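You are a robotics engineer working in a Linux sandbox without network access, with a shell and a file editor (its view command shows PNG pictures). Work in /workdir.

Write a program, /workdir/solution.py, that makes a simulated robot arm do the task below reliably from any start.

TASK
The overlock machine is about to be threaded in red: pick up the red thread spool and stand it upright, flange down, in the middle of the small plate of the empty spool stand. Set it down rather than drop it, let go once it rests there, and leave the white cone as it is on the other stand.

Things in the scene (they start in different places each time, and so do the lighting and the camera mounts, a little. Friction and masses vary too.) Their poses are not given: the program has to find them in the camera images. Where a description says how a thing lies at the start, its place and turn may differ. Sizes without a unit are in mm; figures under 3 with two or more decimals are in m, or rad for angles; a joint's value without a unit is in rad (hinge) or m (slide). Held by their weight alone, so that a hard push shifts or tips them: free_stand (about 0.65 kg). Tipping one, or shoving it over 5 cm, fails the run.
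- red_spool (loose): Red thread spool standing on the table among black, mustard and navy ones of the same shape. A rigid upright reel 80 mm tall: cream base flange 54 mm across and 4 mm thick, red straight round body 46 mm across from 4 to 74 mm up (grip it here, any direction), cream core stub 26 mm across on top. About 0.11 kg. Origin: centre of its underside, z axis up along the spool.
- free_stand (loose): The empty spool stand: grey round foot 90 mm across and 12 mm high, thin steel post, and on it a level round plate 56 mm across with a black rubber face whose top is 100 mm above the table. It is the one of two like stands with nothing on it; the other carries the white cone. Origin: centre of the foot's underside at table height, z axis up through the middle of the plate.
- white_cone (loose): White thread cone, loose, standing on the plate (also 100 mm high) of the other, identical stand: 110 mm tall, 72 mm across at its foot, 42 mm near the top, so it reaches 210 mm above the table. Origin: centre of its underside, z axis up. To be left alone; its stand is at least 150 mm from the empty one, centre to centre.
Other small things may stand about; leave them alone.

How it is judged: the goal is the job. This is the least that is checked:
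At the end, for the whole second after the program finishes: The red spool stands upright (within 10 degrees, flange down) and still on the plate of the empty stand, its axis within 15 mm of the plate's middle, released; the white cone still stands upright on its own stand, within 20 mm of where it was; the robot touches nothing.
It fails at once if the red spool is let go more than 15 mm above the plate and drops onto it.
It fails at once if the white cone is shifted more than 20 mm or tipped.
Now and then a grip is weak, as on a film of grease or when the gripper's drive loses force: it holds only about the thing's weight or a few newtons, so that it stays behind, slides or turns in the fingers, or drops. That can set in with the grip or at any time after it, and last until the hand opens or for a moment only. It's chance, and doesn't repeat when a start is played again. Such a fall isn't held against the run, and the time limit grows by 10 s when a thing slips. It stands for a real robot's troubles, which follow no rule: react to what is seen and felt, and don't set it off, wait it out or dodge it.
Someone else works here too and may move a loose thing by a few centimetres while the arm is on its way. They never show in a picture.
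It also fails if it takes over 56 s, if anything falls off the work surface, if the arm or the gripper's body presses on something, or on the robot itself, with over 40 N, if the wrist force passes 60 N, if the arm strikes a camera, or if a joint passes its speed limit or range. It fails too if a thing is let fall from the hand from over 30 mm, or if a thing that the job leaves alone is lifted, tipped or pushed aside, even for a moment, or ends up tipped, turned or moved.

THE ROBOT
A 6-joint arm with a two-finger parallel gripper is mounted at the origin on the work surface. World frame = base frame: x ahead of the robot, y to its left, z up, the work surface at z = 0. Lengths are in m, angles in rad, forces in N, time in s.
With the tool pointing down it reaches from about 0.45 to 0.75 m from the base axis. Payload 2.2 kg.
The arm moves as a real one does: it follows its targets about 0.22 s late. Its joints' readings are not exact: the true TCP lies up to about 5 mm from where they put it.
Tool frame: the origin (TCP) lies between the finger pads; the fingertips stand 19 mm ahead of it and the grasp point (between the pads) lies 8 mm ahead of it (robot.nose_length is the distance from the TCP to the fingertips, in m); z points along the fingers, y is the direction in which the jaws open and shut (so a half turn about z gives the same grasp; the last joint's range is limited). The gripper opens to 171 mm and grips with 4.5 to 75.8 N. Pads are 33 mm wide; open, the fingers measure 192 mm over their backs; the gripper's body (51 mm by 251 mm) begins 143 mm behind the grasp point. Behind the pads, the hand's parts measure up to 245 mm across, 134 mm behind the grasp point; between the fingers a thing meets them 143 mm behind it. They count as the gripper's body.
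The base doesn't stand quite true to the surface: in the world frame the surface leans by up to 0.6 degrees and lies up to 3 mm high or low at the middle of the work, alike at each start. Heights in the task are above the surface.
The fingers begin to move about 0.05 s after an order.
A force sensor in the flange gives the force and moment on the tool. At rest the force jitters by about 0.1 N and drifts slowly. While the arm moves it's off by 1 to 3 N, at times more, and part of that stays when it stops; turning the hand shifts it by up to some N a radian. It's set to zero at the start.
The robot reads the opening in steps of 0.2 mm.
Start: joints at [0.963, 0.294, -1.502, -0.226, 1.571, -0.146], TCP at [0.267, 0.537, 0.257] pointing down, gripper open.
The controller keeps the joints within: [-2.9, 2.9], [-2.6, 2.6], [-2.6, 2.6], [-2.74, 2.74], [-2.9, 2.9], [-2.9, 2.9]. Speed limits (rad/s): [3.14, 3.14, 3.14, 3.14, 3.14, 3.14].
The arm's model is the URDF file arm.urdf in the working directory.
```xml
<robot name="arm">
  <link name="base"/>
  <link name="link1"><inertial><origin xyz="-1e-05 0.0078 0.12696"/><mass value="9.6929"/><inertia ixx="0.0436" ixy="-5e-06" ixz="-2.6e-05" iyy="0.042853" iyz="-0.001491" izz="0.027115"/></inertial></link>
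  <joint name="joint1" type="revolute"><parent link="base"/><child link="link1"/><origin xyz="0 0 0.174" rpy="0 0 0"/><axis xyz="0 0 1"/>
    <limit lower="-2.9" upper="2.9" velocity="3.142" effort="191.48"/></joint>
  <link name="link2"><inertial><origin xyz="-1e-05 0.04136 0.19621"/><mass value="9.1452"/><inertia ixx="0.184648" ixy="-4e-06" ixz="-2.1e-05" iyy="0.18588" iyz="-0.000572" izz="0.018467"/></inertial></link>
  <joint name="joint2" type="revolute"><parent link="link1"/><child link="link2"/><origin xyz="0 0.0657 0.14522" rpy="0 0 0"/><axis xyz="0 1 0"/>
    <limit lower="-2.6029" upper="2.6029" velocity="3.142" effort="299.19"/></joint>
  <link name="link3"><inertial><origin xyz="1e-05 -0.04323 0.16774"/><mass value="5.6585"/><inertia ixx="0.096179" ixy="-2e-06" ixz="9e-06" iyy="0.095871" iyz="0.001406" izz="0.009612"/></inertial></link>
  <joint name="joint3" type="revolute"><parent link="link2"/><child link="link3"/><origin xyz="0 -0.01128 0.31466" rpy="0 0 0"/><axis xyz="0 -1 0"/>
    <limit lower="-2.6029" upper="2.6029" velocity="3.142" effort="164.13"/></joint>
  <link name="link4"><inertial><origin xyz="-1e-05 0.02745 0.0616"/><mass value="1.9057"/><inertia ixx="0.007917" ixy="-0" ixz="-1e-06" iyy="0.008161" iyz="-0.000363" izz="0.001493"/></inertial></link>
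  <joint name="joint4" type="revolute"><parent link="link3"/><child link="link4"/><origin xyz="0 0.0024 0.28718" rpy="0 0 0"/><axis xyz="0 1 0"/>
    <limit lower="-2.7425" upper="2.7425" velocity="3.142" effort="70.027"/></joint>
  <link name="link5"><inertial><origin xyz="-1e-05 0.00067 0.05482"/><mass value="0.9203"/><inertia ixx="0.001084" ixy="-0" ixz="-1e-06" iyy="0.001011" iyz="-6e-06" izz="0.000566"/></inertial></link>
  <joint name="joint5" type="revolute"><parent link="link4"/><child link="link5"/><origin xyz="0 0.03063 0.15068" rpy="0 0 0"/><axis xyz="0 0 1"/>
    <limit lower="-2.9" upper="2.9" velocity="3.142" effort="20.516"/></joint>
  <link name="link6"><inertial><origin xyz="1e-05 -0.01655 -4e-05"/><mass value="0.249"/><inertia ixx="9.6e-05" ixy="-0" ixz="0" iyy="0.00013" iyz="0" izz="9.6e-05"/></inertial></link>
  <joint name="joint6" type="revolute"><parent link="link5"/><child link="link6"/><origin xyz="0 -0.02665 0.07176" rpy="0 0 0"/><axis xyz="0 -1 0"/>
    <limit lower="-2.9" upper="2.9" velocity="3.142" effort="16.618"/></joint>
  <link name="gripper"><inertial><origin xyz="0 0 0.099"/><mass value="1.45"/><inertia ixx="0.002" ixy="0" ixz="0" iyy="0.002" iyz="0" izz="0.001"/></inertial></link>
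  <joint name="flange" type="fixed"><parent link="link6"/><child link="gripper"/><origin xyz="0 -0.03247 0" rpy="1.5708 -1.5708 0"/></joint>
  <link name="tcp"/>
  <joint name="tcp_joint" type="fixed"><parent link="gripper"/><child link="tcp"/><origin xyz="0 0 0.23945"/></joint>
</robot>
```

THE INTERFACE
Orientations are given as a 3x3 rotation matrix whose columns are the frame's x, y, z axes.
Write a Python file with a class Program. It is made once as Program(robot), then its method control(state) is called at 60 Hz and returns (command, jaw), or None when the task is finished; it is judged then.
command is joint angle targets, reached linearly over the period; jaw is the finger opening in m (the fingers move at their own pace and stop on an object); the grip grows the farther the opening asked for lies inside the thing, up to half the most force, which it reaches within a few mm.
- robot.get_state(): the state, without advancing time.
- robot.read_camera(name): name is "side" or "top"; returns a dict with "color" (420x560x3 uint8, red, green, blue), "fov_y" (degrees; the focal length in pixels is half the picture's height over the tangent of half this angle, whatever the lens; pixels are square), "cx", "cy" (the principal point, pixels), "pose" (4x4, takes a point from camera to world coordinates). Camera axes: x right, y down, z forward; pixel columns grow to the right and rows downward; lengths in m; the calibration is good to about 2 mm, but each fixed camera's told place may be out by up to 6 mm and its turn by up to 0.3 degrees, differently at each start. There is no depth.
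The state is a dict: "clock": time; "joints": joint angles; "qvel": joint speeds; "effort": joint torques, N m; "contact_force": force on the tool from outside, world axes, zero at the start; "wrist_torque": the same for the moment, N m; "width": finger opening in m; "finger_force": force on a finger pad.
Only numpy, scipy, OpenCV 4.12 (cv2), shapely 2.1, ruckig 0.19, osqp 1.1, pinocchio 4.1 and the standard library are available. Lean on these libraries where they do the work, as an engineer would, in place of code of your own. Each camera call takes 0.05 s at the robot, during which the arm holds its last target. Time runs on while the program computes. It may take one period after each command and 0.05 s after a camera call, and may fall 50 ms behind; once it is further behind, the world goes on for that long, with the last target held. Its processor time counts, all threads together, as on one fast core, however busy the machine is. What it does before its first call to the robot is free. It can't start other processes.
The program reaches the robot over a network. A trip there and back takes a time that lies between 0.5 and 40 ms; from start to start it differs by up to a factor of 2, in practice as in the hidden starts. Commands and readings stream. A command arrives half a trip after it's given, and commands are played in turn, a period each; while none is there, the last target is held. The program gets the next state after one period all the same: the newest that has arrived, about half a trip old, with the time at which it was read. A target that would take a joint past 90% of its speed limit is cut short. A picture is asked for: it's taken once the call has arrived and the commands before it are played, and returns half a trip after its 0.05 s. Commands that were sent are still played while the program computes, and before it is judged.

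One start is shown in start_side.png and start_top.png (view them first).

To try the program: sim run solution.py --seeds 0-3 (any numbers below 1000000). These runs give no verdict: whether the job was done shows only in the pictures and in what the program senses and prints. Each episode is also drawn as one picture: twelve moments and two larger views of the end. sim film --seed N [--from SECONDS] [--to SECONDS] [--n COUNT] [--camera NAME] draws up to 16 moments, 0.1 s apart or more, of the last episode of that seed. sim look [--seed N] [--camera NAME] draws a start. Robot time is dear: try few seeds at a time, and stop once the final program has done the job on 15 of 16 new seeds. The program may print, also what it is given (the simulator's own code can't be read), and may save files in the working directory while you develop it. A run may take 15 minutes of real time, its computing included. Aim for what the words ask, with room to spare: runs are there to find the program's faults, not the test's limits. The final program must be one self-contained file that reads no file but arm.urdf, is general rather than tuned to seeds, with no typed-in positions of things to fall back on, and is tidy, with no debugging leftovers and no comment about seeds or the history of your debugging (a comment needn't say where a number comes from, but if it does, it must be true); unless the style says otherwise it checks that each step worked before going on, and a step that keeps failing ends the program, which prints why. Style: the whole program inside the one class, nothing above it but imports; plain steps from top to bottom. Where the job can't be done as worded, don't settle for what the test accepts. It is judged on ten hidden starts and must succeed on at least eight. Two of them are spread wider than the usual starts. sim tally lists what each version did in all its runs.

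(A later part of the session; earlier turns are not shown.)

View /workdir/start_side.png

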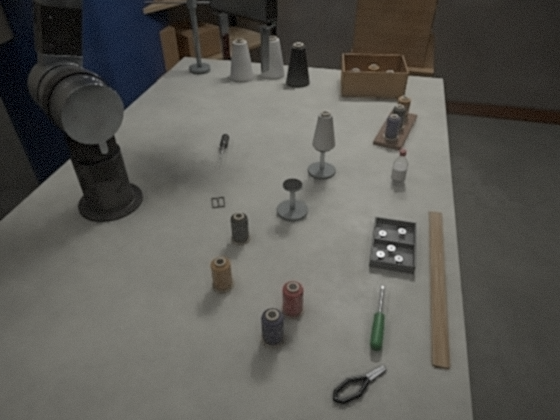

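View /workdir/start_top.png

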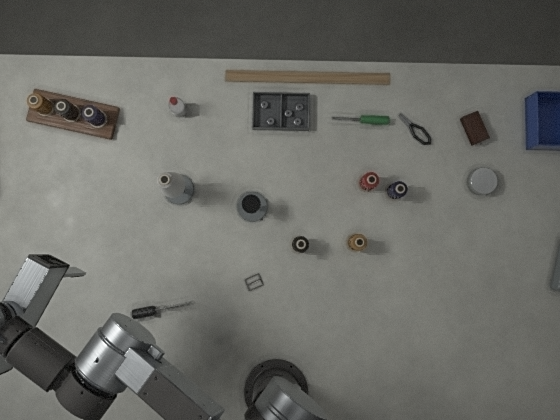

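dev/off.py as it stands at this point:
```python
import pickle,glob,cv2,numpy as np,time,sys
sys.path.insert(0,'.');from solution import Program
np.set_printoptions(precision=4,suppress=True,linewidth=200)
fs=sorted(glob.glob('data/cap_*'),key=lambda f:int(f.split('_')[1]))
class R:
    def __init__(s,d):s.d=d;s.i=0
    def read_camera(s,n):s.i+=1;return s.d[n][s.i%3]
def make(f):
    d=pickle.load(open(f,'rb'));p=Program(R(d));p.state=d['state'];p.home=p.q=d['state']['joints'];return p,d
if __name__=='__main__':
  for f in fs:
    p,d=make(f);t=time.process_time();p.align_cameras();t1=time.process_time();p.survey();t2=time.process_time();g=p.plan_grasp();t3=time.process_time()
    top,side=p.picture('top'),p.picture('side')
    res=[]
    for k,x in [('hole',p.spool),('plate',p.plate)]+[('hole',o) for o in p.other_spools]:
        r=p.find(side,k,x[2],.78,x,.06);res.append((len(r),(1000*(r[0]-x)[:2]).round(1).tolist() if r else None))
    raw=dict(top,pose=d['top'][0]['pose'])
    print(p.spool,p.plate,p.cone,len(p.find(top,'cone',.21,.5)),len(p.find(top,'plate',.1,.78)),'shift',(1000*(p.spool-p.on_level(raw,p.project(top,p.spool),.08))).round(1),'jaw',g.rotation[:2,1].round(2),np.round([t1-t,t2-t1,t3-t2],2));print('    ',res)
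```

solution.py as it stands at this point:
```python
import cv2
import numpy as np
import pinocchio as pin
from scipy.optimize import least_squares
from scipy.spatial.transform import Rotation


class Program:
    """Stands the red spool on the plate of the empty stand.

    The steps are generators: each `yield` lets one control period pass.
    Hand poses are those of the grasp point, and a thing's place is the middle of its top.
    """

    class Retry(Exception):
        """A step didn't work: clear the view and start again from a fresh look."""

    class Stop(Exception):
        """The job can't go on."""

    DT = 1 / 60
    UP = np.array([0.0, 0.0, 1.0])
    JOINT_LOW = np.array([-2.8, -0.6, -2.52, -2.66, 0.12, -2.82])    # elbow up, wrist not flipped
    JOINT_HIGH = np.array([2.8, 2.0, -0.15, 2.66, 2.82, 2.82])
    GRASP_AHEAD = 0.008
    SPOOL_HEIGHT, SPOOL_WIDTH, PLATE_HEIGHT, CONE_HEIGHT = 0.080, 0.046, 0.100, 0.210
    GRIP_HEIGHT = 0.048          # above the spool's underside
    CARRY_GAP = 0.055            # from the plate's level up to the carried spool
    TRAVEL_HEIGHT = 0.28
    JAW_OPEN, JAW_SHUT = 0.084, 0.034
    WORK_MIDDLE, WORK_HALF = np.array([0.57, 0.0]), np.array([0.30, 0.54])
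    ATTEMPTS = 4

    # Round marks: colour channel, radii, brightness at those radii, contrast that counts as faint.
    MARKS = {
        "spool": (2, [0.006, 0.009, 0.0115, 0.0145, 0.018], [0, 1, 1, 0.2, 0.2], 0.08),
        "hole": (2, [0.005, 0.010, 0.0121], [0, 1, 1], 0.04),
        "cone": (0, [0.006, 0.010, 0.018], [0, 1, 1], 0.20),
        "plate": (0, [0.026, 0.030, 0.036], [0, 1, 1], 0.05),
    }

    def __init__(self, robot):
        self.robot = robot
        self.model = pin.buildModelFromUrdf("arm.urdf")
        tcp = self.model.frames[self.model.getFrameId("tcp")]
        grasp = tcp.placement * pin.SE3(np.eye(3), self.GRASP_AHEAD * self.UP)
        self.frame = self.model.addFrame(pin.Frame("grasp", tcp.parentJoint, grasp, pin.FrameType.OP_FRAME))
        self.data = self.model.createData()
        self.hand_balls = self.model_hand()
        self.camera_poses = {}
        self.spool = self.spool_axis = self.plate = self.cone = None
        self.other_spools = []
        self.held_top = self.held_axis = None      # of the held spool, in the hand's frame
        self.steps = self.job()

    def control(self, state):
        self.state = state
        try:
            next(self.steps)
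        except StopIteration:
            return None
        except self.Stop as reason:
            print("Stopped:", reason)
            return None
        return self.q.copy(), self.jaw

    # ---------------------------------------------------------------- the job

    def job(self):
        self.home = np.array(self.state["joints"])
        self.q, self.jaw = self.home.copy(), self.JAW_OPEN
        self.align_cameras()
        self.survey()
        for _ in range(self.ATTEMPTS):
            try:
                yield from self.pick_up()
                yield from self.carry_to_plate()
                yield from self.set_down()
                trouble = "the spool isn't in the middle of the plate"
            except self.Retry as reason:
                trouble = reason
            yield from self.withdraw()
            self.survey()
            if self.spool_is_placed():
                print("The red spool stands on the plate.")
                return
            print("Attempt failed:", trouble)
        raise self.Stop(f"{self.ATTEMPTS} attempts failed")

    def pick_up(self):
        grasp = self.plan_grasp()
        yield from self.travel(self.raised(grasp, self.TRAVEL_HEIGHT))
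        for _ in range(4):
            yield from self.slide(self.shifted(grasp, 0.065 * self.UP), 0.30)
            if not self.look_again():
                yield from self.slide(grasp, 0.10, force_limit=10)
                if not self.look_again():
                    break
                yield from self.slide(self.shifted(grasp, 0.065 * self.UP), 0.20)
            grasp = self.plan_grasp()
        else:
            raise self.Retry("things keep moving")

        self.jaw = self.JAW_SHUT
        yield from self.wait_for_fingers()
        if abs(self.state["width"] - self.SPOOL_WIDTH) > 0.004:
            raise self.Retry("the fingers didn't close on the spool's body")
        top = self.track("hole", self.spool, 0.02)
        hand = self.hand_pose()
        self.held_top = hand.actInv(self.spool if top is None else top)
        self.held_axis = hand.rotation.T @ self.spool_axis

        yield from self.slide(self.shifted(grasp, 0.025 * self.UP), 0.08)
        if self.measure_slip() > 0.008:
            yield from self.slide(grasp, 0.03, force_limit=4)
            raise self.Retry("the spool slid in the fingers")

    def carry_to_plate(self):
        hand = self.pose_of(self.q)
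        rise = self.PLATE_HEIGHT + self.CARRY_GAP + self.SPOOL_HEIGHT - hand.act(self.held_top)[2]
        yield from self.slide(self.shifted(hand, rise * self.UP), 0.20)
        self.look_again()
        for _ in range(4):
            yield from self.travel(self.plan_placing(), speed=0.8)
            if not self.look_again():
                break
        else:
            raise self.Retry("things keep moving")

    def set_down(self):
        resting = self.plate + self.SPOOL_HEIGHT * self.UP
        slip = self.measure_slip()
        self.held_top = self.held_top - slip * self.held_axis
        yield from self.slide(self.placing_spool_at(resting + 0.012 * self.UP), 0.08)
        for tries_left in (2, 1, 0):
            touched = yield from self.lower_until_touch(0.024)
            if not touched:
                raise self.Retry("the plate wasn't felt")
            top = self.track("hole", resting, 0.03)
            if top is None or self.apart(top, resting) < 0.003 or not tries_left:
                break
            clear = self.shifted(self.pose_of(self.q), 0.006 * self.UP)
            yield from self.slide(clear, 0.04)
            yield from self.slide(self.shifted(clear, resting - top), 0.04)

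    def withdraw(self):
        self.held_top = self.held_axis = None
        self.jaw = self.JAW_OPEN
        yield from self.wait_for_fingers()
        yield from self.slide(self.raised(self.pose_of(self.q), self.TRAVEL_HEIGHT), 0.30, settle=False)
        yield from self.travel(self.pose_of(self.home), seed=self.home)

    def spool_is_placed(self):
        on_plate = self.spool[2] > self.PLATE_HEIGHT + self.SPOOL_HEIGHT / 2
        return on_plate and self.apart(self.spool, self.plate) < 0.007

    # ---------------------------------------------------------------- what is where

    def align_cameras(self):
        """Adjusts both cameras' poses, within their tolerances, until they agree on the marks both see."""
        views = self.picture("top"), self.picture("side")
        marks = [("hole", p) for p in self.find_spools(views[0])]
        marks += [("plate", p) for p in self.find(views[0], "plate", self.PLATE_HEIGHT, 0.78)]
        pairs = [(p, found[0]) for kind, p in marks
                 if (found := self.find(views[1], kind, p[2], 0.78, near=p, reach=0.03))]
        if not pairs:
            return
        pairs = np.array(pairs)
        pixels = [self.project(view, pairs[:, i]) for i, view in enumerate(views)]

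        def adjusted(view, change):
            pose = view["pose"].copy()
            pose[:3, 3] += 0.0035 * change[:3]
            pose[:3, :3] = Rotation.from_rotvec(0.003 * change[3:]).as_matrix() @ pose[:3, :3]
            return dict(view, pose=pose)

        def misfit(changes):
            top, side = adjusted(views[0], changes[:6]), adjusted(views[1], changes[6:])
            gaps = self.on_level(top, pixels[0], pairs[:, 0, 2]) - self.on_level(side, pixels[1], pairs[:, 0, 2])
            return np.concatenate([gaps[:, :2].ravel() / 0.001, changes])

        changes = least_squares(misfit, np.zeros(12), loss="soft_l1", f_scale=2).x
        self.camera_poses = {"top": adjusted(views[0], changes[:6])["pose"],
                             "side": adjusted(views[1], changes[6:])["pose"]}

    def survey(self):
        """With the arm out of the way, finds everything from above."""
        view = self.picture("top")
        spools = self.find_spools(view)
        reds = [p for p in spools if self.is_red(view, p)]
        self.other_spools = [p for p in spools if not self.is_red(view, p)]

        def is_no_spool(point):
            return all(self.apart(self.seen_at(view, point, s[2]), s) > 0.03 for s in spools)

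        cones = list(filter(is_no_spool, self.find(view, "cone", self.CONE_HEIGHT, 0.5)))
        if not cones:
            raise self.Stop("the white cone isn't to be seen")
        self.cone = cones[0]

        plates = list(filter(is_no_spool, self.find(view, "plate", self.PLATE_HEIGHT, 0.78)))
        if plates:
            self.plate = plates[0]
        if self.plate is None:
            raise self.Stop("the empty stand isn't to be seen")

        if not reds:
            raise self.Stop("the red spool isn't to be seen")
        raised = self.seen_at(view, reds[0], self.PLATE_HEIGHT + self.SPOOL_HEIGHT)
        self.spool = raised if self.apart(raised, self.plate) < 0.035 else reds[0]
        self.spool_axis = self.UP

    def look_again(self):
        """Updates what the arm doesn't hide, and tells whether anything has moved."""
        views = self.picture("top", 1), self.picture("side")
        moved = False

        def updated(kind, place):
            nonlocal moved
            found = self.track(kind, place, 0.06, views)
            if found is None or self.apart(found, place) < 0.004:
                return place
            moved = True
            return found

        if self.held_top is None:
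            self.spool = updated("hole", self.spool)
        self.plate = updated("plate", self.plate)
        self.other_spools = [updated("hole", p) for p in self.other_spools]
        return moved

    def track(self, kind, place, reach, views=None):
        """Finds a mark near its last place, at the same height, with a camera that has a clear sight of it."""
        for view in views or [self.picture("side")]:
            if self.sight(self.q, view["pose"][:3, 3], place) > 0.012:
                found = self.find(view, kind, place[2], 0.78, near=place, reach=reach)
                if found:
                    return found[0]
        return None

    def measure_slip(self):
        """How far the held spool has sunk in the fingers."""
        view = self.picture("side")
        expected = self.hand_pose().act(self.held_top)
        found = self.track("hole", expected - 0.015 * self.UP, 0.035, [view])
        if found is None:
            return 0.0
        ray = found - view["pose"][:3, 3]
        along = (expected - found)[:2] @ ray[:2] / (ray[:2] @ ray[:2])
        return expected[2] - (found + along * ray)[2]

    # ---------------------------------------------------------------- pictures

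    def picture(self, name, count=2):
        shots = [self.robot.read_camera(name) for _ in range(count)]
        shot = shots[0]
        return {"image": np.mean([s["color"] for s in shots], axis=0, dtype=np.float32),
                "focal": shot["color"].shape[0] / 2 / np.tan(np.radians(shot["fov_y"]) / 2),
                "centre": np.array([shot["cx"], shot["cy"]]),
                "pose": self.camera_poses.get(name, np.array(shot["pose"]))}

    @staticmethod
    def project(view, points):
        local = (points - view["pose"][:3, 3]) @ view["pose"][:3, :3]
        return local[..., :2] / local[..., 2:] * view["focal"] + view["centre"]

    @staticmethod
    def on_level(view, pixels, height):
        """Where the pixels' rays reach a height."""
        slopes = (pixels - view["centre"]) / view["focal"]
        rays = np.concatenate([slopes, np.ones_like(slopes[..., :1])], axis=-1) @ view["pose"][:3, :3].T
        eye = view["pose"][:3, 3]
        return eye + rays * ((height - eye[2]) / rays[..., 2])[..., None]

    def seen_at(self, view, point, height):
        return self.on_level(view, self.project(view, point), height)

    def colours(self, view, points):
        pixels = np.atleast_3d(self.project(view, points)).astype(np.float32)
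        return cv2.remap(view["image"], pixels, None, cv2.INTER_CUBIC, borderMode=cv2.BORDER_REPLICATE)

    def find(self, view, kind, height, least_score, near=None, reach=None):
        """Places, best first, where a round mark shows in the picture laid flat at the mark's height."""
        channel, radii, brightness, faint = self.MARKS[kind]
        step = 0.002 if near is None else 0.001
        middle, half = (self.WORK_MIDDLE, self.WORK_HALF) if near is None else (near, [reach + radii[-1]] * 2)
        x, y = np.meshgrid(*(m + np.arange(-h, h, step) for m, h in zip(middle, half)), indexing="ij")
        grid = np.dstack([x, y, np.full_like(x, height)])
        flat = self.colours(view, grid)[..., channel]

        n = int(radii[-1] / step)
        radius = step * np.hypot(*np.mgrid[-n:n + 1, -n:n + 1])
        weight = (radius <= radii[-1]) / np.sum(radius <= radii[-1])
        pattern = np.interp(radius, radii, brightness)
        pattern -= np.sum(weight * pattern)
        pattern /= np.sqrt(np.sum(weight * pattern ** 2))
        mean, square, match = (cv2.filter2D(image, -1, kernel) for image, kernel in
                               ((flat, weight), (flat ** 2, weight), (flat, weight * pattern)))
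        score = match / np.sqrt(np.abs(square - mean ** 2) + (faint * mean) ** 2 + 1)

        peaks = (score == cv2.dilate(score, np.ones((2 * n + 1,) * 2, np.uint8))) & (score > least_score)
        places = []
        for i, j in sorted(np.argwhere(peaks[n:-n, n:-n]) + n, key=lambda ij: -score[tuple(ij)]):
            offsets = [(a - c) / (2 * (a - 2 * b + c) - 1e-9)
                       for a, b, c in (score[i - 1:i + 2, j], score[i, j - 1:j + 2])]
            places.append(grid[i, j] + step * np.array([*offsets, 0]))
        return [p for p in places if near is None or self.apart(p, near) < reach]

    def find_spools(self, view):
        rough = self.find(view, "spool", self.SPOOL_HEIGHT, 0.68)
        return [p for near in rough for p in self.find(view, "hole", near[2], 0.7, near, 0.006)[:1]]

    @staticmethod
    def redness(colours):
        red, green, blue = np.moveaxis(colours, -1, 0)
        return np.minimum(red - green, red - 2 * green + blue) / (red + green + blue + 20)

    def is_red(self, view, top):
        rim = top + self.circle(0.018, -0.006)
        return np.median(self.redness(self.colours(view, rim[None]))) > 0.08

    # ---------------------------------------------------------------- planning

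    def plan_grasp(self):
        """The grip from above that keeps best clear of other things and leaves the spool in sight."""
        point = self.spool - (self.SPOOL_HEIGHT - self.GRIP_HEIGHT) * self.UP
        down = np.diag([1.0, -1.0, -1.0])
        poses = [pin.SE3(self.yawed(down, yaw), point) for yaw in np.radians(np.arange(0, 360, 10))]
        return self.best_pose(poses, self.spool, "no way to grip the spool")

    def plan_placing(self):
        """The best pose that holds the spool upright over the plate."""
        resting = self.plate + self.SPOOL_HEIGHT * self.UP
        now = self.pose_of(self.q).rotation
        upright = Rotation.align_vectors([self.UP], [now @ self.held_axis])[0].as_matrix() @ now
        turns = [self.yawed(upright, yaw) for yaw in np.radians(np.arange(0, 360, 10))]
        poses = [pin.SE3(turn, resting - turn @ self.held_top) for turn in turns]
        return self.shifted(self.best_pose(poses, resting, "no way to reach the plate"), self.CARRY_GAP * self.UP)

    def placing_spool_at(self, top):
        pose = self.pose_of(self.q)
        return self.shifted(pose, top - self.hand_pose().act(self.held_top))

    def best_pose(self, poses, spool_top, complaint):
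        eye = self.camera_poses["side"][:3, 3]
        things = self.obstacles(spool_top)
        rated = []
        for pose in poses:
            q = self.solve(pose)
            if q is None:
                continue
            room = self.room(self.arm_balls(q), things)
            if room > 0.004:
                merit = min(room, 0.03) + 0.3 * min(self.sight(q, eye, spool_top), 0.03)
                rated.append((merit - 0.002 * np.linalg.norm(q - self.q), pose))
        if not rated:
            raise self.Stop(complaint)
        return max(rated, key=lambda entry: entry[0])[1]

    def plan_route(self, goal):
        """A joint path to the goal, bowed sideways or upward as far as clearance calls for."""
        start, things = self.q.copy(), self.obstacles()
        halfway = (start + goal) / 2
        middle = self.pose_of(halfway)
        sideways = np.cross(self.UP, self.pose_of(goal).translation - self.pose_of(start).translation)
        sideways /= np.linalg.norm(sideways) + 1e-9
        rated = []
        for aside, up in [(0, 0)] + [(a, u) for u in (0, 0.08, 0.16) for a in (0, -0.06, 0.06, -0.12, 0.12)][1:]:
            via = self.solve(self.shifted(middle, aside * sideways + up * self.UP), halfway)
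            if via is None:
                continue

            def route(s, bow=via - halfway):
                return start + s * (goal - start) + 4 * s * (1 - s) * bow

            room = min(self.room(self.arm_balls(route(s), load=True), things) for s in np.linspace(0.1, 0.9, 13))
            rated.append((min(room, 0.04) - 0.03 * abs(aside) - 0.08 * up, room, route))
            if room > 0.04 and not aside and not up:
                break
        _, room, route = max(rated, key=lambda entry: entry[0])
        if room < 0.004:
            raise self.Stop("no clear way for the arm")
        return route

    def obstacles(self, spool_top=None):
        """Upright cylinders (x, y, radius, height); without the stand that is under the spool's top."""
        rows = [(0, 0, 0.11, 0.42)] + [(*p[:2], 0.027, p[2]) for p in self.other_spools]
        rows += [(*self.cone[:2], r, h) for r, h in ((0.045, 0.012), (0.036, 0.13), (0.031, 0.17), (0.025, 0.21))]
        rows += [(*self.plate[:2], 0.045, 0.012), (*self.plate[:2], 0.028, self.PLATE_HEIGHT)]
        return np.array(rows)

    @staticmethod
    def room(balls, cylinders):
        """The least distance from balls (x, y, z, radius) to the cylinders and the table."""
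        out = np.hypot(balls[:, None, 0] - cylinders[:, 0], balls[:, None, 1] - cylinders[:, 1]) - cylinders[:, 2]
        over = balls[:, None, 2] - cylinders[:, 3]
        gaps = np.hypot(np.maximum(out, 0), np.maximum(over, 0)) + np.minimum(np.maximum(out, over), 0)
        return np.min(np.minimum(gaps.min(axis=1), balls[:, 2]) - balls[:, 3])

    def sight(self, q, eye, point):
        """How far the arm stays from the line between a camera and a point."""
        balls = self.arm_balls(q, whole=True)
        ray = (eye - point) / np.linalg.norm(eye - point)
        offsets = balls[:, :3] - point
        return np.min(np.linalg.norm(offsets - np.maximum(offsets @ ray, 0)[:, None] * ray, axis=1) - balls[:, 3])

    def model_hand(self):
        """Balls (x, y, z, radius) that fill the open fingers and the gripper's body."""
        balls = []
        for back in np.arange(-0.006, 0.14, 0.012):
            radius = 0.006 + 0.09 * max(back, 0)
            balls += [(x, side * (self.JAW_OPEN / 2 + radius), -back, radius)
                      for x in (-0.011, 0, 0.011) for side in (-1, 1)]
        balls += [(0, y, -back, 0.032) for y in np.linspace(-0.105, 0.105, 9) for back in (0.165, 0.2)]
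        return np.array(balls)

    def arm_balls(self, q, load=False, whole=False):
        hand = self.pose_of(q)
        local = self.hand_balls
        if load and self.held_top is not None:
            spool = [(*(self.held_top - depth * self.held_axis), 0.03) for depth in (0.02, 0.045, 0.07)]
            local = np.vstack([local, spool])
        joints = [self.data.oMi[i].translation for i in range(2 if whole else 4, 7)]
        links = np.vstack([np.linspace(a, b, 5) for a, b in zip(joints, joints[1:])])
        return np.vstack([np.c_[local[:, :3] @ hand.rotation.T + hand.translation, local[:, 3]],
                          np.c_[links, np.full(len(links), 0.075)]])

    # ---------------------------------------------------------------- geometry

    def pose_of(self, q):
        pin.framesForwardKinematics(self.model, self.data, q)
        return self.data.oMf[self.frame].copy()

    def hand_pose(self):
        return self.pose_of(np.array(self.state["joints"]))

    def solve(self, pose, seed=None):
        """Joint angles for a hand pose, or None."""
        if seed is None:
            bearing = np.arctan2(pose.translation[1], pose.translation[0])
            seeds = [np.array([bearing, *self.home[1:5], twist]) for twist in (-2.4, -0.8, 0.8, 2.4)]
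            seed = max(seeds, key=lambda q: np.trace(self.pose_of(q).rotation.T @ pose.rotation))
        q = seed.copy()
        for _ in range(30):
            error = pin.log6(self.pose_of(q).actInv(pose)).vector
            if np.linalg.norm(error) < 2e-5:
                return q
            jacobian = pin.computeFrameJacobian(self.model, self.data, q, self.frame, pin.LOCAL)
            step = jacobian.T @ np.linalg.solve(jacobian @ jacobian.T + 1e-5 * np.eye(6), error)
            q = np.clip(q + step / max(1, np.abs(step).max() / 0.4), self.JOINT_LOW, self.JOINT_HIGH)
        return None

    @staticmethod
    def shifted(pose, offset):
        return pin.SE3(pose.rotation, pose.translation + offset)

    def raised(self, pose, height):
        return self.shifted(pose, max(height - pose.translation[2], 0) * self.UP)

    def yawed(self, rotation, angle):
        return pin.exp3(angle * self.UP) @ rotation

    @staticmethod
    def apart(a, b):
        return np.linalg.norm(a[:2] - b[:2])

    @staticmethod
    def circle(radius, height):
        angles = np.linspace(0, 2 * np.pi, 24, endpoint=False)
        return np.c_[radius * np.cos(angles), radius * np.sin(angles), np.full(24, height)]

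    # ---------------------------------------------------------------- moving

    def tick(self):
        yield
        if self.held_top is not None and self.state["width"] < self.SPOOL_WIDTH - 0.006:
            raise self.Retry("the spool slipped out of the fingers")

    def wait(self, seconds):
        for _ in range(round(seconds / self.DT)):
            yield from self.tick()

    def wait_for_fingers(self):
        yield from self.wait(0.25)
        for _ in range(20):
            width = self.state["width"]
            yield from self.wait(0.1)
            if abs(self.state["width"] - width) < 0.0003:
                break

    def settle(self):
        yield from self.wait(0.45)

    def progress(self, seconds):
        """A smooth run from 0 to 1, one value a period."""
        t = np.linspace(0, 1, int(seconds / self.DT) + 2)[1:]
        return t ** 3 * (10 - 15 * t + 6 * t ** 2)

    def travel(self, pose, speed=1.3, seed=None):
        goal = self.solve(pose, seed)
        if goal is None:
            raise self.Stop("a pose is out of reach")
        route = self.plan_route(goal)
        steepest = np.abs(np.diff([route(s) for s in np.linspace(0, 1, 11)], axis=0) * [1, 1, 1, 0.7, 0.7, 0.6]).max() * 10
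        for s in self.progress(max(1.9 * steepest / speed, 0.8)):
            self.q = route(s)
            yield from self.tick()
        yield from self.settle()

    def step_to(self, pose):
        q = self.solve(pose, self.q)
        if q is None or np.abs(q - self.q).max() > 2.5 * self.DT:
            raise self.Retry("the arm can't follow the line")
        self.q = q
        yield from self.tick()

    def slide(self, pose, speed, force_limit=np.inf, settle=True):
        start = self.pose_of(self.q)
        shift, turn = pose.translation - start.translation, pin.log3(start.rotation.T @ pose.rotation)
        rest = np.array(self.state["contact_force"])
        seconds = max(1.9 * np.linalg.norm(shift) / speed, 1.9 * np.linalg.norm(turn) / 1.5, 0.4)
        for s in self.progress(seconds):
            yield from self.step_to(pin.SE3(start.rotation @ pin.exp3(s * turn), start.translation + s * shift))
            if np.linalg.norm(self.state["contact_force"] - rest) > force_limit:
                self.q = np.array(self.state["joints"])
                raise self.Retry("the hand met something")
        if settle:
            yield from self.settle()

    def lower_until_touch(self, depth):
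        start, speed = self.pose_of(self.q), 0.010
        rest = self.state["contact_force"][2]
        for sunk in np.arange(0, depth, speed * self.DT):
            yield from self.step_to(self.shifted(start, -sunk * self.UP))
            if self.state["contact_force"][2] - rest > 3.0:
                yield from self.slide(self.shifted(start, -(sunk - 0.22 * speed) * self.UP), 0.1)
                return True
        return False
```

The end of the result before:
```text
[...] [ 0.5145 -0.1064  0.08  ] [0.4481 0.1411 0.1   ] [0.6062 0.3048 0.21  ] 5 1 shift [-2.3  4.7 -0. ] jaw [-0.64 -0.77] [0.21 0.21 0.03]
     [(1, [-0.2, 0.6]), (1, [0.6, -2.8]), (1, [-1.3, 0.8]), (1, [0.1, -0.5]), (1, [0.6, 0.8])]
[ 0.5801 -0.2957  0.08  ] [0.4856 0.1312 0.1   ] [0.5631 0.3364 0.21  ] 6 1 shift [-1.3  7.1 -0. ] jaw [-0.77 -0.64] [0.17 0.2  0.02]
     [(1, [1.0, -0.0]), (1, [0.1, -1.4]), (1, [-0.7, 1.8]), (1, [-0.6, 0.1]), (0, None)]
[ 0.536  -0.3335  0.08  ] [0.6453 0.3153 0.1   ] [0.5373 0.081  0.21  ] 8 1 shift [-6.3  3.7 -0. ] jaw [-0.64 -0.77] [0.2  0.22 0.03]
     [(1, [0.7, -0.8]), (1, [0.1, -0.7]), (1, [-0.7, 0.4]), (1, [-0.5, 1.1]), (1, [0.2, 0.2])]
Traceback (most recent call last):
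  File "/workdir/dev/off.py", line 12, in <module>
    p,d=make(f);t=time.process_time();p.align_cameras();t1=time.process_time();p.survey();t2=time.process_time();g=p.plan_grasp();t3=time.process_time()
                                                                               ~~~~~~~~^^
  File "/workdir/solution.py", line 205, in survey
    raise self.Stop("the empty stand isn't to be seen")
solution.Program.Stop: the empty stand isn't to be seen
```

```bash
cd /workdir; cat > dev/p3.py <<'E'
import sys;sys.path.insert(0,'dev')
from off import *
rows=[]
for f in fs:
    p,d=make(f);top,side=p.picture('top',3),p.picture('side',3)
    pl=p.find(top,'plate',.1,.6)[0];ps=p.find(side,'plate',.1,.6,pl,.04)[0];sp=p.find_spools(top)[0];ss=p.find(side,'hole',.08,.6,sp,.03)[0]
    col=[]
    for v,c,h in((top,pl,.05),(side,ps,.05),(top,sp,.03),(side,ss,.03)):
        x,y=np.meshgrid(np.linspace(-h,h,160),np.linspace(h,-h,160));g=c+np.dstack([x,y,0*x]);im=p.colours(v,g)
        im=(255*(im.clip(0,255)/200)**.7).clip(0,255).astype(np.uint8)[...,::-1].copy()
        for r in ([.028] if h>.04 else [.013]):
            for a in np.linspace(0,6.28,16): cv2.circle(im,(int(80+r/h*80*np.cos(a)),int(80+r/h*80*np.sin(a))),1,(0,255,0),-1)
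        col.append(im)
    rows.append(np.vstack(col))
cv2.imwrite('pics/z.png',np.hstack(rows))
E
python3 dev/p3.py
```

View /workdir/pics/z.png

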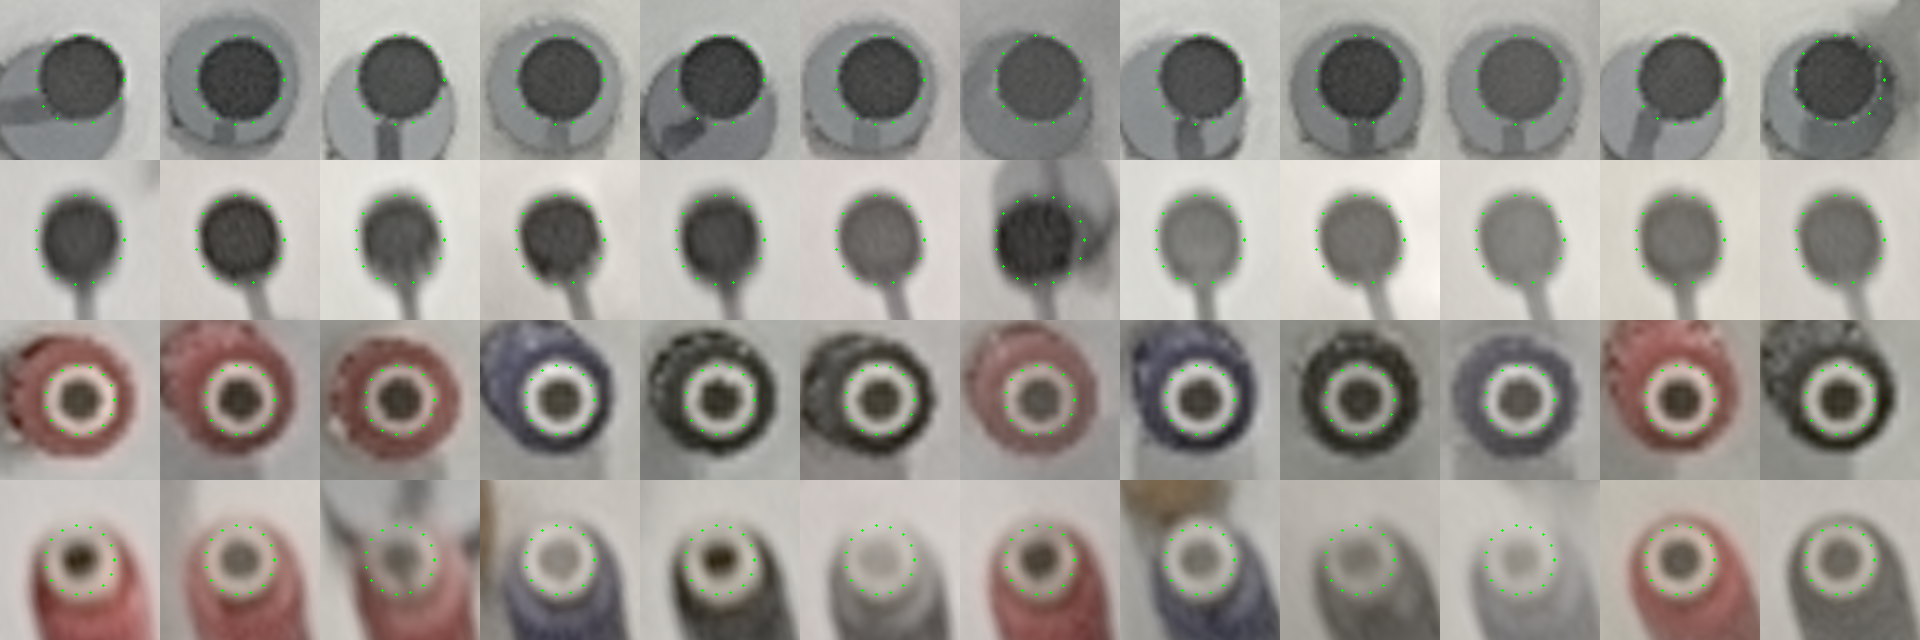

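```bash
cd /workdir; python3 - <<'E'
s=open('solution.py').read()
s=s.replace('"plate": (0, [0.026, 0.030, 0.036], [0, 1, 1], 0.05)','"plate": (0, [0.0245, 0.029, 0.034], [0, 1, 1], 0.04)')
s=s.replace("flat = self.colours(view, grid)[..., channel]","flat = np.log(self.colours(view, grid)[..., channel].clip(0) + 10)")
s=s.replace("(faint * mean) ** 2 + 1)","faint ** 2)")
open('solution.py','w').write(s)
E
cat > dev/p4.py <<'E'
import sys;sys.path.insert(0,'dev')
from off import *
from scipy.optimize import least_squares
from scipy.spatial.transform import Rotation
import re,types,solution
src=open('solution.py').read().replace("places.append(grid[i, j] + step * np.array([*offsets, 0]))","places.append(grid[i, j] + step * np.array([*offsets, 0]));self.sc.append(round(float(score[i,j]),2))").replace("places = []","places = [];self.sc=[]")
m={};exec(src,m)
S=[]
for f in fs:
    p,d=make(f);p.__class__=m['Program'];top,side=p.picture('top',3),p.picture('side',3)
    for k,z in (('spool',.08),('cone',.21),('plate',.1)):
        r=p.find(top,k,z,.4);print(k,p.sc[:6 if k=='spool' else 3],r[0][:2] if k=='cone' else '',end=' ')
    marks=[('hole',x) for x in p.find_spools(top)]+[('plate',p.find(top,'plate',.1,.6)[0])]
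    P=[]
    for k,x in marks:
        r=p.find(side,k,x[2],.5,x,.06);print(p.sc[:2],end='')
        if r and p.apart(r[0],x)<.03:P.append((p.project(top,x),p.project(side,r[0]),x[2],k=='plate'))
    print()
    S.append((top,side,*[np.array(a) for a in zip(*P)]))
def adj(v,c):
    pose=v['pose'].copy();pose[:3,3]+=.0035*c[:3];pose[:3,:3]=Rotation.from_rotvec(.002*c[3:]).as_matrix()@pose[:3,:3];return dict(v,pose=pose)
def res(x,full=False):
    g=x[:6];out=[g/np.array([3,10,10,5,.1,.1])*.3];G=[]
    for i,(t,s,a,b,z,pl) in enumerate(S):
        c=x[6+12*i:18+12*i];t=adj(t,c[:6]);s=adj(s,c[6:])
        und=lambda v,u,k:v['centre']+(u-v['centre'])*(1+k*(((u-v['centre'])/v['focal'])**2).sum(1,keepdims=True))
        A=p.on_level(t,a,z);h=z+.001*(g[0]+g[1]*(A[:,0]-.55)+g[2]*A[:,1])
        gap=(p.on_level(t,und(t,a,g[4]),h)-p.on_level(s,und(s,b,g[5]),h-pl*g[3]*.001))[:,:2]*1000
        G.append(gap);out+=[gap.ravel()/.6,c]
    return G if full else np.concatenate(out)
r=least_squares(res,np.zeros(6+12*len(S)));print(r.x[:6],np.sqrt(np.diag(np.linalg.inv(r.jac.T@r.jac)))[:6],np.vstack(res(r.x,True)).std(0),r.x[6:].reshape(-1,12).std(0))
E
python3 dev/p4.py
```

```text
spool [0.92, 0.88, 0.83, 0.75]  cone [0.84, 0.64, 0.55] [0.4993 0.1735] plate [0.89, 0.72, 0.64]  [0.9, 0.63][0.94, 0.63][0.95, 0.55][0.97, 0.57][0.91]
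spool [0.89, 0.85, 0.84, 0.74]  cone [0.8, 0.68, 0.55] [0.5785 0.3452] plate [0.95, 0.66, 0.65]  [0.96, 0.53][0.93, 0.69][0.93, 0.69][0.96, 0.51][0.94]
spool [0.87, 0.85, 0.84, 0.79]  cone [0.81, 0.67, 0.56] [0.4857 0.099 ] plate [0.92, 0.74, 0.64]  [0.8, 0.72][0.94, 0.64][0.9, 0.52][0.96, 0.54][0.9]
spool [0.86, 0.86, 0.84, 0.78]  cone [0.78, 0.69, 0.67] [0.5773 0.3748] plate [0.96, 0.61, 0.6]  [0.97][0.94, 0.59][0.88, 0.64][0.87, 0.53][0.92]
spool [0.89, 0.88, 0.87, 0.78]  cone [0.86, 0.72, 0.59] [0.5021 0.1058] plate [0.9, 0.78, 0.66]  [0.9, 0.58][0.96, 0.62][0.96, 0.5][0.95, 0.67][0.9]
spool [0.88, 0.87, 0.86, 0.8]  cone [0.78, 0.65, 0.59] [0.6116 0.353 ] plate [0.95, 0.65, 0.61]  [0.9, 0.75][0.79, 0.73][0.93, 0.65][0.96, 0.51][0.92]
spool [0.89, 0.86, 0.84, 0.77]  cone [0.76, 0.58, 0.52] [0.5571 0.3544] plate [0.93, 0.69, 0.63]  [0.95, 0.58][0.93, 0.65][0.98, 0.6][0.92, 0.63][0.89]
spool [0.87, 0.87, 0.85, 0.78]  cone [0.84, 0.72, 0.55] [0.527 0.146] plate [0.89, 0.71, 0.68]  [0.95, 0.57][0.84, 0.57][0.54, 0.53][0.89, 0.59][0.89]
spool [0.86, 0.86, 0.85, 0.8]  cone [0.77, 0.67, 0.6] [0.6084 0.3008] plate [0.94, 0.61, 0.61]  [0.87, 0.68][0.9, 0.55][0.97][0.88, 0.54][0.92]
spool [0.91, 0.87, 0.86, 0.78]  cone [0.71, 0.66, 0.54] [0.5647 0.33  ] plate [0.93, 0.61, 0.61]  [0.87, 0.65][0.93][0.95, 0.57][0.72, 0.51][0.88]
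spool [0.87, 0.85, 0.85, 0.76, 0.4]  cone [0.83, 0.69, 0.58] [0.5436 0.0781] plate [0.91, 0.74, 0.69]  [0.98, 0.56][0.95, 0.51][0.93, 0.6][0.98, 0.56][0.9]
spool [0.87, 0.86, 0.84, 0.78]  cone [0.77, 0.66, 0.55] [0.525  0.3365] plate [0.83, 0.65, 0.64]  [0.95, 0.59][0.97, 0.57][0.94, 0.51][0.97, 0.52][0.92]
[ 2.0394  5.1619 -2.686   4.0023  0.0269  0.0367] [1.8683 1.4275 1.7675 0.4402 0.0851 0.0827] [0.3162 0.2272] [0.4046 0.5162 0.4316 0.4981 0.3701 0.7791 0.4053 0.517  0.554  0.7386 0.2552 0.882 ]
```

```bash
cd /workdir; python3 - <<'E'
s=open('solution.py').read()
a=s.index("    # Round marks");b=s.index("    def __init__")
s=s[:a]+'''    # Round marks: colour channel, radii, brightness at those radii, the contrast that counts
    # as faint, and how far below the thing's top the mark appears (the plate shows its rim too).
    MARKS = {
        "spool": (2, [0.006, 0.009, 0.0115, 0.0145, 0.018], [0, 1, 1, 0.2, 0.2], 0.08, 0),
        "hole": (2, [0.005, 0.010, 0.0121], [0, 1, 1], 0.03, 0),
        "cone": (0, [0.0055, 0.0095, 0.0121], [0, 1, 1], 0.25, 0),
        "plate": (0, [0.0245, 0.029, 0.034], [0, 1, 1], 0.04, 0.004),
    }

'''+s[b:]
s=s.replace("channel, radii, brightness, faint = ","channel, radii, brightness, faint, sunk = ")
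s=s.replace("self.colours(view, grid)[..., channel]","self.colours(view, grid - sunk * self.UP)[..., channel]")
a=s.index("    def align_cameras");b=s.index("    def survey")
s=s[:a]+'''    def align_cameras(self):
        """Adjusts the cameras' poses and the table's lean, within their tolerances, until both
        cameras agree on the marks they see. Seen heights then count from the table."""
        views = self.picture("top"), self.picture("side")
        marks = [("hole", p) for p in self.find_spools(views[0])]
        marks += [("plate", p) for p in self.find(views[0], "plate", self.PLATE_HEIGHT, 0.74)[:1]]
        pairs = np.array([(p, twin) for kind, p in marks
                          for twin in self.find(views[1], kind, p[2], 0.78, p, 0.035)[:1]]).reshape(-1, 2, 3)
        pixels = [self.project(view, pairs[:, i]) for i, view in enumerate(views)]
        pivot = np.append(self.WORK_MIDDLE, 0)

        def adjusted(changes):
            lean, rise = pin.exp3(0.005 * np.append(changes[12:14], 0)), 0.002 * changes[14]
            for view, change in zip(views, changes[:12].reshape(2, 6)):
                turn = lean @ pin.exp3(0.002 * change[3:]) @ view["pose"][:3, :3]
                eye = lean @ (view["pose"][:3, 3] + 0.0025 * change[:3] - pivot) + pivot + rise * self.UP
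                yield dict(view, pose=pin.SE3(turn, eye).homogeneous)

        def misfit(changes):
            top, side = (self.on_level(view, uv, pairs[:, 0, 2]) for view, uv in zip(adjusted(changes), pixels))
            return np.concatenate([(top - side)[:, :2].ravel() / 0.0008, changes])

        top, side = adjusted(least_squares(misfit, np.zeros(15), loss="soft_l1", f_scale=2).x)
        self.camera_poses = {"top": top["pose"], "side": side["pose"]}

'''+s[b:]
s=s.replace('self.find(view, "plate", self.PLATE_HEIGHT, 0.78)','self.find(view, "plate", self.PLATE_HEIGHT, 0.74)')
open('solution.py','w').write(s)
E
python3 dev/off.py
cat > dev/p5.py <<'E'
import sys;sys.path.insert(0,'dev')
from off import *
src=open('solution.py').read().replace("places.append(grid[i, j] + step * np.array([*offsets, 0]))","places.append(grid[i, j] + step * np.array([*offsets, 0]));self.sc.append(round(float(score[i,j]),2))").replace("places = []","places = [];self.sc=[]")
m={};exec(src,m)
for f in fs:
    p,d=make(f);p.__class__=m['Program'];top=p.picture('top');sp=p.find_spools(top)
    for k,z in (('cone',.21),('plate',.1)):
        r=p.find(top,k,z,.3);print(k,[(s,x[:2].round(2).tolist()) for x,s in zip(r,p.sc) if all(p.apart(p.seen_at(top,x,.08),o)>.03 for o in sp)][:3],end=' ')
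    print([round(float(np.median(p.redness(p.colours(top,(x+p.circle(.018,-.006))[None])))),2) for x in sp])
E
python3 dev/p5.py
```

```text
[ 0.5543 -0.0604  0.08  ] [0.6378 0.3327 0.1   ] [0.5021 0.1682 0.21  ] 14 1 shift [ 2.9 -5.8 -0. ] jaw [-0.77 -0.64] [0.21 0.22 0.03]
     [(1, [-0.1, 0.0]), (1, [0.4, 0.1]), (1, [-0.0, 0.1]), (1, [-0.2, -0.3]), (1, [0.0, -0.0])]
[ 0.6229 -0.2317  0.08  ] [0.4873 0.0331 0.1   ] [0.5776 0.3466 0.21  ] 10 1 shift [-1.5  2.8 -0. ] jaw [-0.87 -0.5 ] [0.2  0.23 0.03]
     [(1, [-0.1, 0.4]), (1, [-0.2, -0.3]), (1, [-0.4, 0.2]), (1, [0.1, -0.4]), (1, [0.2, -0.0])]
[ 0.5028 -0.0284  0.08  ] [0.5305 0.387  0.1   ] [0.7579 0.5001 0.21  ] 8 1 shift [ 0.9  2.6 -0. ] jaw [-0.77 -0.64] [0.17 0.18 0.02]
     [(1, [-0.6, -0.3]), (1, [0.2, 0.0]), (1, [0.5, 0.0]), (1, [-0.1, 0.3]), (1, [-0.1, 0.1])]
[ 0.4795 -0.2799  0.08  ] [0.4606 0.0714 0.1   ] [0.574  0.3737 0.21  ] 9 1 shift [-2.9 -0.6 -0. ] jaw [-0.64 -0.77] [0.15 0.17 0.02]
     [(1, [0.2, 0.2]), (1, [-0.2, -0.0]), (1, [-0.5, -0.3]), (1, [0.4, 0.3]), (1, [0.1, -0.1])]
[ 0.6012 -0.2176  0.08  ] [0.4997 0.3959 0.1   ] [0.5023 0.1066 0.21  ] 10 2 shift [ 0.6  1.  -0. ] jaw [-0.87 -0.5 ] [0.17 0.19 0.02]
     [(1, [0.3, 0.0]), (1, [-0.4, -0.2]), (1, [-0.2, -0.6]), (1, [0.1, 0.3]), (1, [0.1, 0.5])]
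[ 0.6422 -0.2155  0.08  ] [0.5042 0.0768 0.1   ] [0.6126 0.3526 0.21  ] 11 1 shift [ 2.1 -0.1 -0. ] jaw [-0.87 -0.5 ] [0.19 0.19 0.02]
     [(1, [0.7, 0.4]), (1, [-0.6, -0.1]), (1, [-0.3, -0.2]), (1, [0.2, 0.2]), (1, [0.1, -0.2])]
[ 0.5706 -0.1703  0.08  ] [0.5708 0.1965 0.1   ] [0.7548 0.5004 0.21  ] 6 1 shift [ 0.7  4.2 -0. ] jaw [-0.98 -0.17] [0.16 0.19 0.02]
     [(1, [-0.2, -0.0]), (1, [1.1, 0.2]), (1, [-0.2, -0.6]), (1, [-0.6, 0.7]), (1, [0.1, -0.3])]
[ 0.6011 -0.1979  0.08  ] [0.6129 0.2538 0.1   ] [0.5253 0.1467 0.21  ] 10 1 shift [-2.3  1.7 -0. ] jaw [-0.87 -0.5 ] [0.16 0.18 0.02]
     [(1, [0.2, 0.4]), (1, [0.1, -0.0]), (1, [-0.1, 0.0]), (0, None), (1, [-0.3, -0.4])]
[ 0.5159 -0.1117  0.08  ] [0.4495 0.1366 0.1   ] [0.6079 0.2992 0.21  ] 10 1 shift [-0.9 -0.6 -0. ] jaw [-0.64 -0.77] [0.15 0.17 0.02]
     [(1, [0.1, -0.0]), (1, [-0.2, -0.3]), (1, [-0.3, 0.0]), (1, [0.0, 0.0]), (1, [0.2, 0.2])]
[ 0.5809 -0.2988  0.08  ] [0.4862 0.1287 0.1   ] [0.7558 0.5043 0.21  ] 10 1 shift [-0.4  4.  -0. ] jaw [-0.77 -0.64] [0.15 0.17 0.02]
     [(1, [0.6, 0.2]), (1, [-0.3, -0.0]), (1, [-0.1, 0.1]), (1, [-0.1, -0.0]), (0, None)]
[ 0.537  -0.3358  0.08  ] [0.6467 0.3144 0.1   ] [0.5379 0.0788 0.21  ] 11 1 shift [-5.4  1.5 -0. ] jaw [-0.64 -0.77] [0.16 0.22 0.03]
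     [(1, [0.5, -0.1]), (1, [-0.2, -0.0]), (1, [-0.2, 0.2]), (1, [-0.2, -0.2]), (1, [0.0, 0.1])]
[ 0.4731 -0.1991  0.08  ] [0.4563 0.2087 0.1   ] [0.5282 0.3377 0.21  ] 9 1 shift [ 4.   1.4 -0. ] jaw [ 0.87 -0.5 ] [0.22 0.23 0.03]
     [(1, [0.0, 0.1]), (1, [0.0, -0.1]), (1, [-0.2, 0.3]), (1, [0.6, 0.2]), (1, [-0.3, -0.3])]
cone [(0.83, [0.5, 0.17]), (0.82, [0.75, 0.51]), (0.58, [0.73, -0.33])] plate [(0.89, [0.63, 0.34]), (0.71, [0.51, 0.31]), (0.63, [0.77, 0.2])] [0.16, 0.01, -0.05, -0.02]
cone [(0.83, [0.58, 0.34]), (0.81, [0.76, 0.51]), (0.58, [0.78, -0.06])] plate [(0.95, [0.49, 0.03]), (0.65, [0.56, 0.22]), (0.62, [0.75, 0.26])] [0.17, -0.03, 0.01, -0.02]
cone [(0.85, [0.49, 0.1]), (0.82, [0.76, 0.5]), (0.58, [0.74, -0.35])] plate [(0.92, [0.53, 0.38]), (0.74, [0.52, 0.27]), (0.64, [0.78, 0.2])] [0.15, 0.01, -0.04, -0.02]
cone [(0.84, [0.58, 0.37]), (0.82, [0.76, 0.5]), (0.62, [0.56, 0.3])] plate [(0.96, [0.46, 0.07]), (0.61, [0.32, 0.07]), (0.61, [0.59, 0.25])] [0.16, 0.01, -0.03, -0.02]
cone [(0.86, [0.5, 0.11]), (0.79, [0.75, 0.5]), (0.62, [0.8, 0.01])] plate [(0.89, [0.5, 0.4]), (0.79, [0.42, 0.31]), (0.64, [0.78, 0.18])] [-0.05, 0.15, 0.0, -0.03]
cone [(0.85, [0.61, 0.35]), (0.81, [0.75, 0.5]), (0.58, [0.56, 0.27])] plate [(0.95, [0.5, 0.08]), (0.61, [0.83, 0.25]), (0.61, [0.31, 0.07])] [0.02, -0.02, 0.16, -0.02]
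cone [(0.84, [0.75, 0.5]), (0.78, [0.56, 0.35]), (0.5, [0.74, -0.35])] plate [(0.92, [0.57, 0.19]), (0.58, [0.79, -0.27]), (0.55, [0.79, 0.2])] [0.1, 0.0, -0.01, -0.01]
cone [(0.84, [0.53, 0.15]), (0.83, [0.75, 0.5]), (0.58, [0.73, -0.34])] plate [(0.89, [0.61, 0.25]), (0.71, [0.62, 0.14]), (0.68, [0.81, 0.19])] [0.01, 0.17, -0.02, -0.02]
cone [(0.85, [0.61, 0.3]), (0.83, [0.76, 0.5]), (0.55, [0.59, 0.24])] plate [(0.95, [0.45, 0.14]), (0.61, [0.46, 0.01]), (0.58, [0.78, 0.14])] [-0.04, 0.16, 0.01, -0.03]
cone [(0.8, [0.76, 0.5]), (0.75, [0.56, 0.33]), (0.53, [0.81, 0.06])] plate [(0.93, [0.49, 0.13]), (0.6, [0.32, 0.07]), (0.58, [0.44, -0.29])] [0.01, 0.16, -0.02, -0.02]
cone [(0.86, [0.54, 0.08]), (0.67, [0.76, 0.5]), (0.57, [0.81, -0.01])] plate [(0.92, [0.65, 0.31]), (0.74, [0.6, 0.21]), (0.69, [0.76, 0.23])] [0.16, 0.02, -0.05, -0.02]
cone [(0.81, [0.52, 0.34]), (0.77, [0.75, 0.5]), (0.53, [0.8, 0.06])] plate [(0.82, [0.45, 0.21]), (0.65, [0.42, 0.09]), (0.64, [0.81, 0.16])] [0.16, -0.05, 0.02, -0.02]
```

```bash
cd /workdir; python3 - <<'E'
s=open('solution.py').read()
a=s.index("        def is_no_spool");b=s.index("    def look_again")
s=s[:a]+'''        cones = [p for p in self.find(view, "cone", self.CONE_HEIGHT, 0.62) if self.lightness(view, p) > 0.6]
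        if not cones:
            raise self.Stop("the white cone isn't to be seen")
        self.cone = cones[0]

        plates = self.find_plates(view)
        if plates:
            self.plate = plates[0]
        if self.plate is None:
            raise self.Stop("the empty stand isn't to be seen")

        if not reds:
            raise self.Stop("the red spool isn't to be seen")
        raised = self.seen_at(view, reds[0], self.PLATE_HEIGHT + self.SPOOL_HEIGHT)
        self.spool = raised if not plates and self.apart(raised, self.plate) < 0.035 else reds[0]
        self.spool_axis = self.UP

'''+s[b:]
s=s.replace('self.find(views[0], "plate", self.PLATE_HEIGHT, 0.74)[:1]','self.find_plates(views[0])[:1]')
s=s.replace('''    @staticmethod
    def redness''','''    def find_plates(self, view):
        return [p for p in self.find(view, "plate", self.PLATE_HEIGHT, 0.72) if self.lightness(view, p) < 0.5]

    def rim_colours(self, view, top):
        return self.colours(view, (top + self.circle(0.018, -0.005))[None])

    def lightness(self, view, top):
        """How white a thing's top is round its middle, compared with the table around it."""
        table = self.colours(view, (top + self.circle(0.12, 0))[None])
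        return np.median(self.rim_colours(view, top).min(axis=-1)) / np.median(table.min(axis=-1))

    @staticmethod
    def redness''')
s=s.replace('''        rim = top + self.circle(0.018, -0.006)
        return np.median(self.redness(self.colours(view, rim[None]))) > 0.08''','''        return np.median(self.redness(self.rim_colours(view, top))) > 0.055''')
s=s.replace('self.find(view, "spool", self.SPOOL_HEIGHT, 0.68)','self.find(view, "spool", self.SPOOL_HEIGHT, 0.62)')
open('solution.py','w').write(s)
s=open('dev/p5.py').read()
s=s.replace("(s,x[:2].round(2).tolist())","(s,round(float(p.lightness(top,x)),2))").replace(" if all(p.apart(p.seen_at(top,x,.08),o)>.03 for o in sp)"," if s>.6").replace("[:3],end","[:7],end")
open('dev/p5.py','w').write(s)
E
python3 dev/p5.py;python3 dev/off.py | grep shift | cut -c1-80
```

```text
cone [(0.83, 0.91), (0.83, 0.54), (0.82, 0.27), (0.82, 0.28), (0.81, 0.24), (0.8, 0.36)] plate [(0.89, 0.26), (0.71, 0.76), (0.64, 0.34), (0.63, 0.38), (0.63, 0.57)] [0.16, 0.01, -0.05, -0.02]
cone [(0.84, 0.32), (0.83, 0.19), (0.83, 0.52), (0.83, 0.86), (0.82, 0.27), (0.81, 0.31)] plate [(0.95, 0.23), (0.66, 0.38), (0.65, 0.62), (0.62, 0.58), (0.61, 0.76)] [0.17, -0.03, 0.01, -0.02]
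cone [(0.85, 1.0), (0.83, 0.62), (0.82, 0.36), (0.81, 0.3), (0.81, 0.26), (0.8, 0.3)] plate [(0.92, 0.26), (0.74, 0.68), (0.64, 0.62), (0.62, 0.28), (0.61, 0.35)] [0.15, 0.01, -0.04, -0.02]
cone [(0.84, 0.99), (0.84, 0.6), (0.83, 0.46), (0.82, 0.33), (0.81, 0.33), (0.77, 0.26), (0.62, 0.72)] plate [(0.96, 0.25), (0.61, 0.72), (0.61, 0.64)] [0.16, 0.01, -0.03, -0.02]
cone [(0.86, 0.96), (0.85, 0.52), (0.83, 0.38), (0.81, 0.26), (0.8, 0.23), (0.79, 0.45), (0.62, 0.58)] plate [(0.89, 0.2), (0.79, 0.66), (0.66, 0.34), (0.64, 0.58), (0.63, 0.33)] [-0.05, 0.15, 0.0, -0.03]
cone [(0.85, 0.95), (0.81, 0.28), (0.81, 0.32), (0.81, 0.39), (0.8, 0.55), (0.78, 0.25)] plate [(0.95, 0.25), (0.65, 0.28), (0.61, 0.6), (0.61, 0.72)] [0.02, -0.02, 0.16, -0.02]
cone [(0.84, 0.29), (0.78, 0.77), (0.75, 0.45), (0.74, 0.58), (0.72, 0.34), (0.69, 0.41)] plate [(0.92, 0.37), (0.7, 0.46), (0.62, 0.5)] [0.1, 0.0, -0.01, -0.01]
cone [(0.85, 0.65), (0.84, 0.95), (0.83, 0.29), (0.83, 0.38), (0.78, 0.25), (0.78, 0.29)] plate [(0.89, 0.26), (0.71, 0.7), (0.68, 0.62), (0.62, 0.73)] [0.01, 0.17, -0.02, -0.02]
cone [(0.85, 0.9), (0.84, 0.54), (0.83, 0.36), (0.83, 0.31), (0.82, 0.29), (0.79, 0.21)] plate [(0.95, 0.23), (0.61, 0.93), (0.61, 0.19)] [-0.04, 0.16, 0.01, -0.03]
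cone [(0.82, 0.38), (0.81, 0.6), (0.8, 0.37), (0.76, 0.31), (0.75, 0.95), (0.72, 0.4)] plate [(0.93, 0.41), (0.61, 0.42)] [0.01, 0.16, -0.02, -0.02]
cone [(0.86, 0.99), (0.83, 0.21), (0.83, 0.6), (0.82, 0.39), (0.81, 0.32), (0.67, 0.49)] plate [(0.92, 0.31), (0.74, 0.7), (0.69, 0.59), (0.62, 0.37)] [0.16, 0.02, -0.05, -0.02]
cone [(0.83, 0.51), (0.83, 0.35), (0.81, 0.95), (0.78, 0.27), (0.77, 0.21), (0.77, 0.34)] plate [(0.82, 0.25), (0.65, 0.72), (0.64, 0.58), (0.62, 0.29), (0.61, 0.71)] [0.16, -0.05, 0.02, -0.02]
[ 0.5543 -0.0604  0.08  ] [0.6378 0.3327 0.1   ] [0.5021 0.1682 0.21  ] 14 1 shi
[ 0.6229 -0.2317  0.08  ] [0.4873 0.0331 0.1   ] [0.5776 0.3466 0.21  ] 10 1 shi
[ 0.5028 -0.0284  0.08  ] [0.5305 0.387  0.1   ] [0.4868 0.0998 0.21  ] 8 1 shif
[ 0.4795 -0.2799  0.08  ] [0.4606 0.0714 0.1   ] [0.574  0.3737 0.21  ] 9 1 shif
[ 0.6012 -0.2176  0.08  ] [0.4997 0.3959 0.1   ] [0.5023 0.1066 0.21  ] 10 2 shi
[ 0.6422 -0.2155  0.08  ] [0.5042 0.0768 0.1   ] [0.6126 0.3526 0.21  ] 11 1 shi
[ 0.5706 -0.1703  0.08  ] [0.5708 0.1965 0.1   ] [0.5596 0.3577 0.21  ] 6 1 shif
[ 0.6011 -0.1979  0.08  ] [0.6129 0.2538 0.1   ] [0.5253 0.1467 0.21  ] 10 1 shi
[ 0.5159 -0.1117  0.08  ] [0.4495 0.1366 0.1   ] [0.6079 0.2992 0.21  ] 10 1 shi
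[ 0.5809 -0.2988  0.08  ] [0.4862 0.1287 0.1   ] [ 0.5759 -0.1017  0.21  ] 10 1 
[ 0.537  -0.3358  0.08  ] [0.6467 0.3144 0.1   ] [0.5379 0.0788 0.21  ] 11 1 shi
[ 0.4731 -0.1991  0.08  ] [0.4563 0.2087 0.1   ] [0.5282 0.3377 0.21  ] 9 1 shif
```

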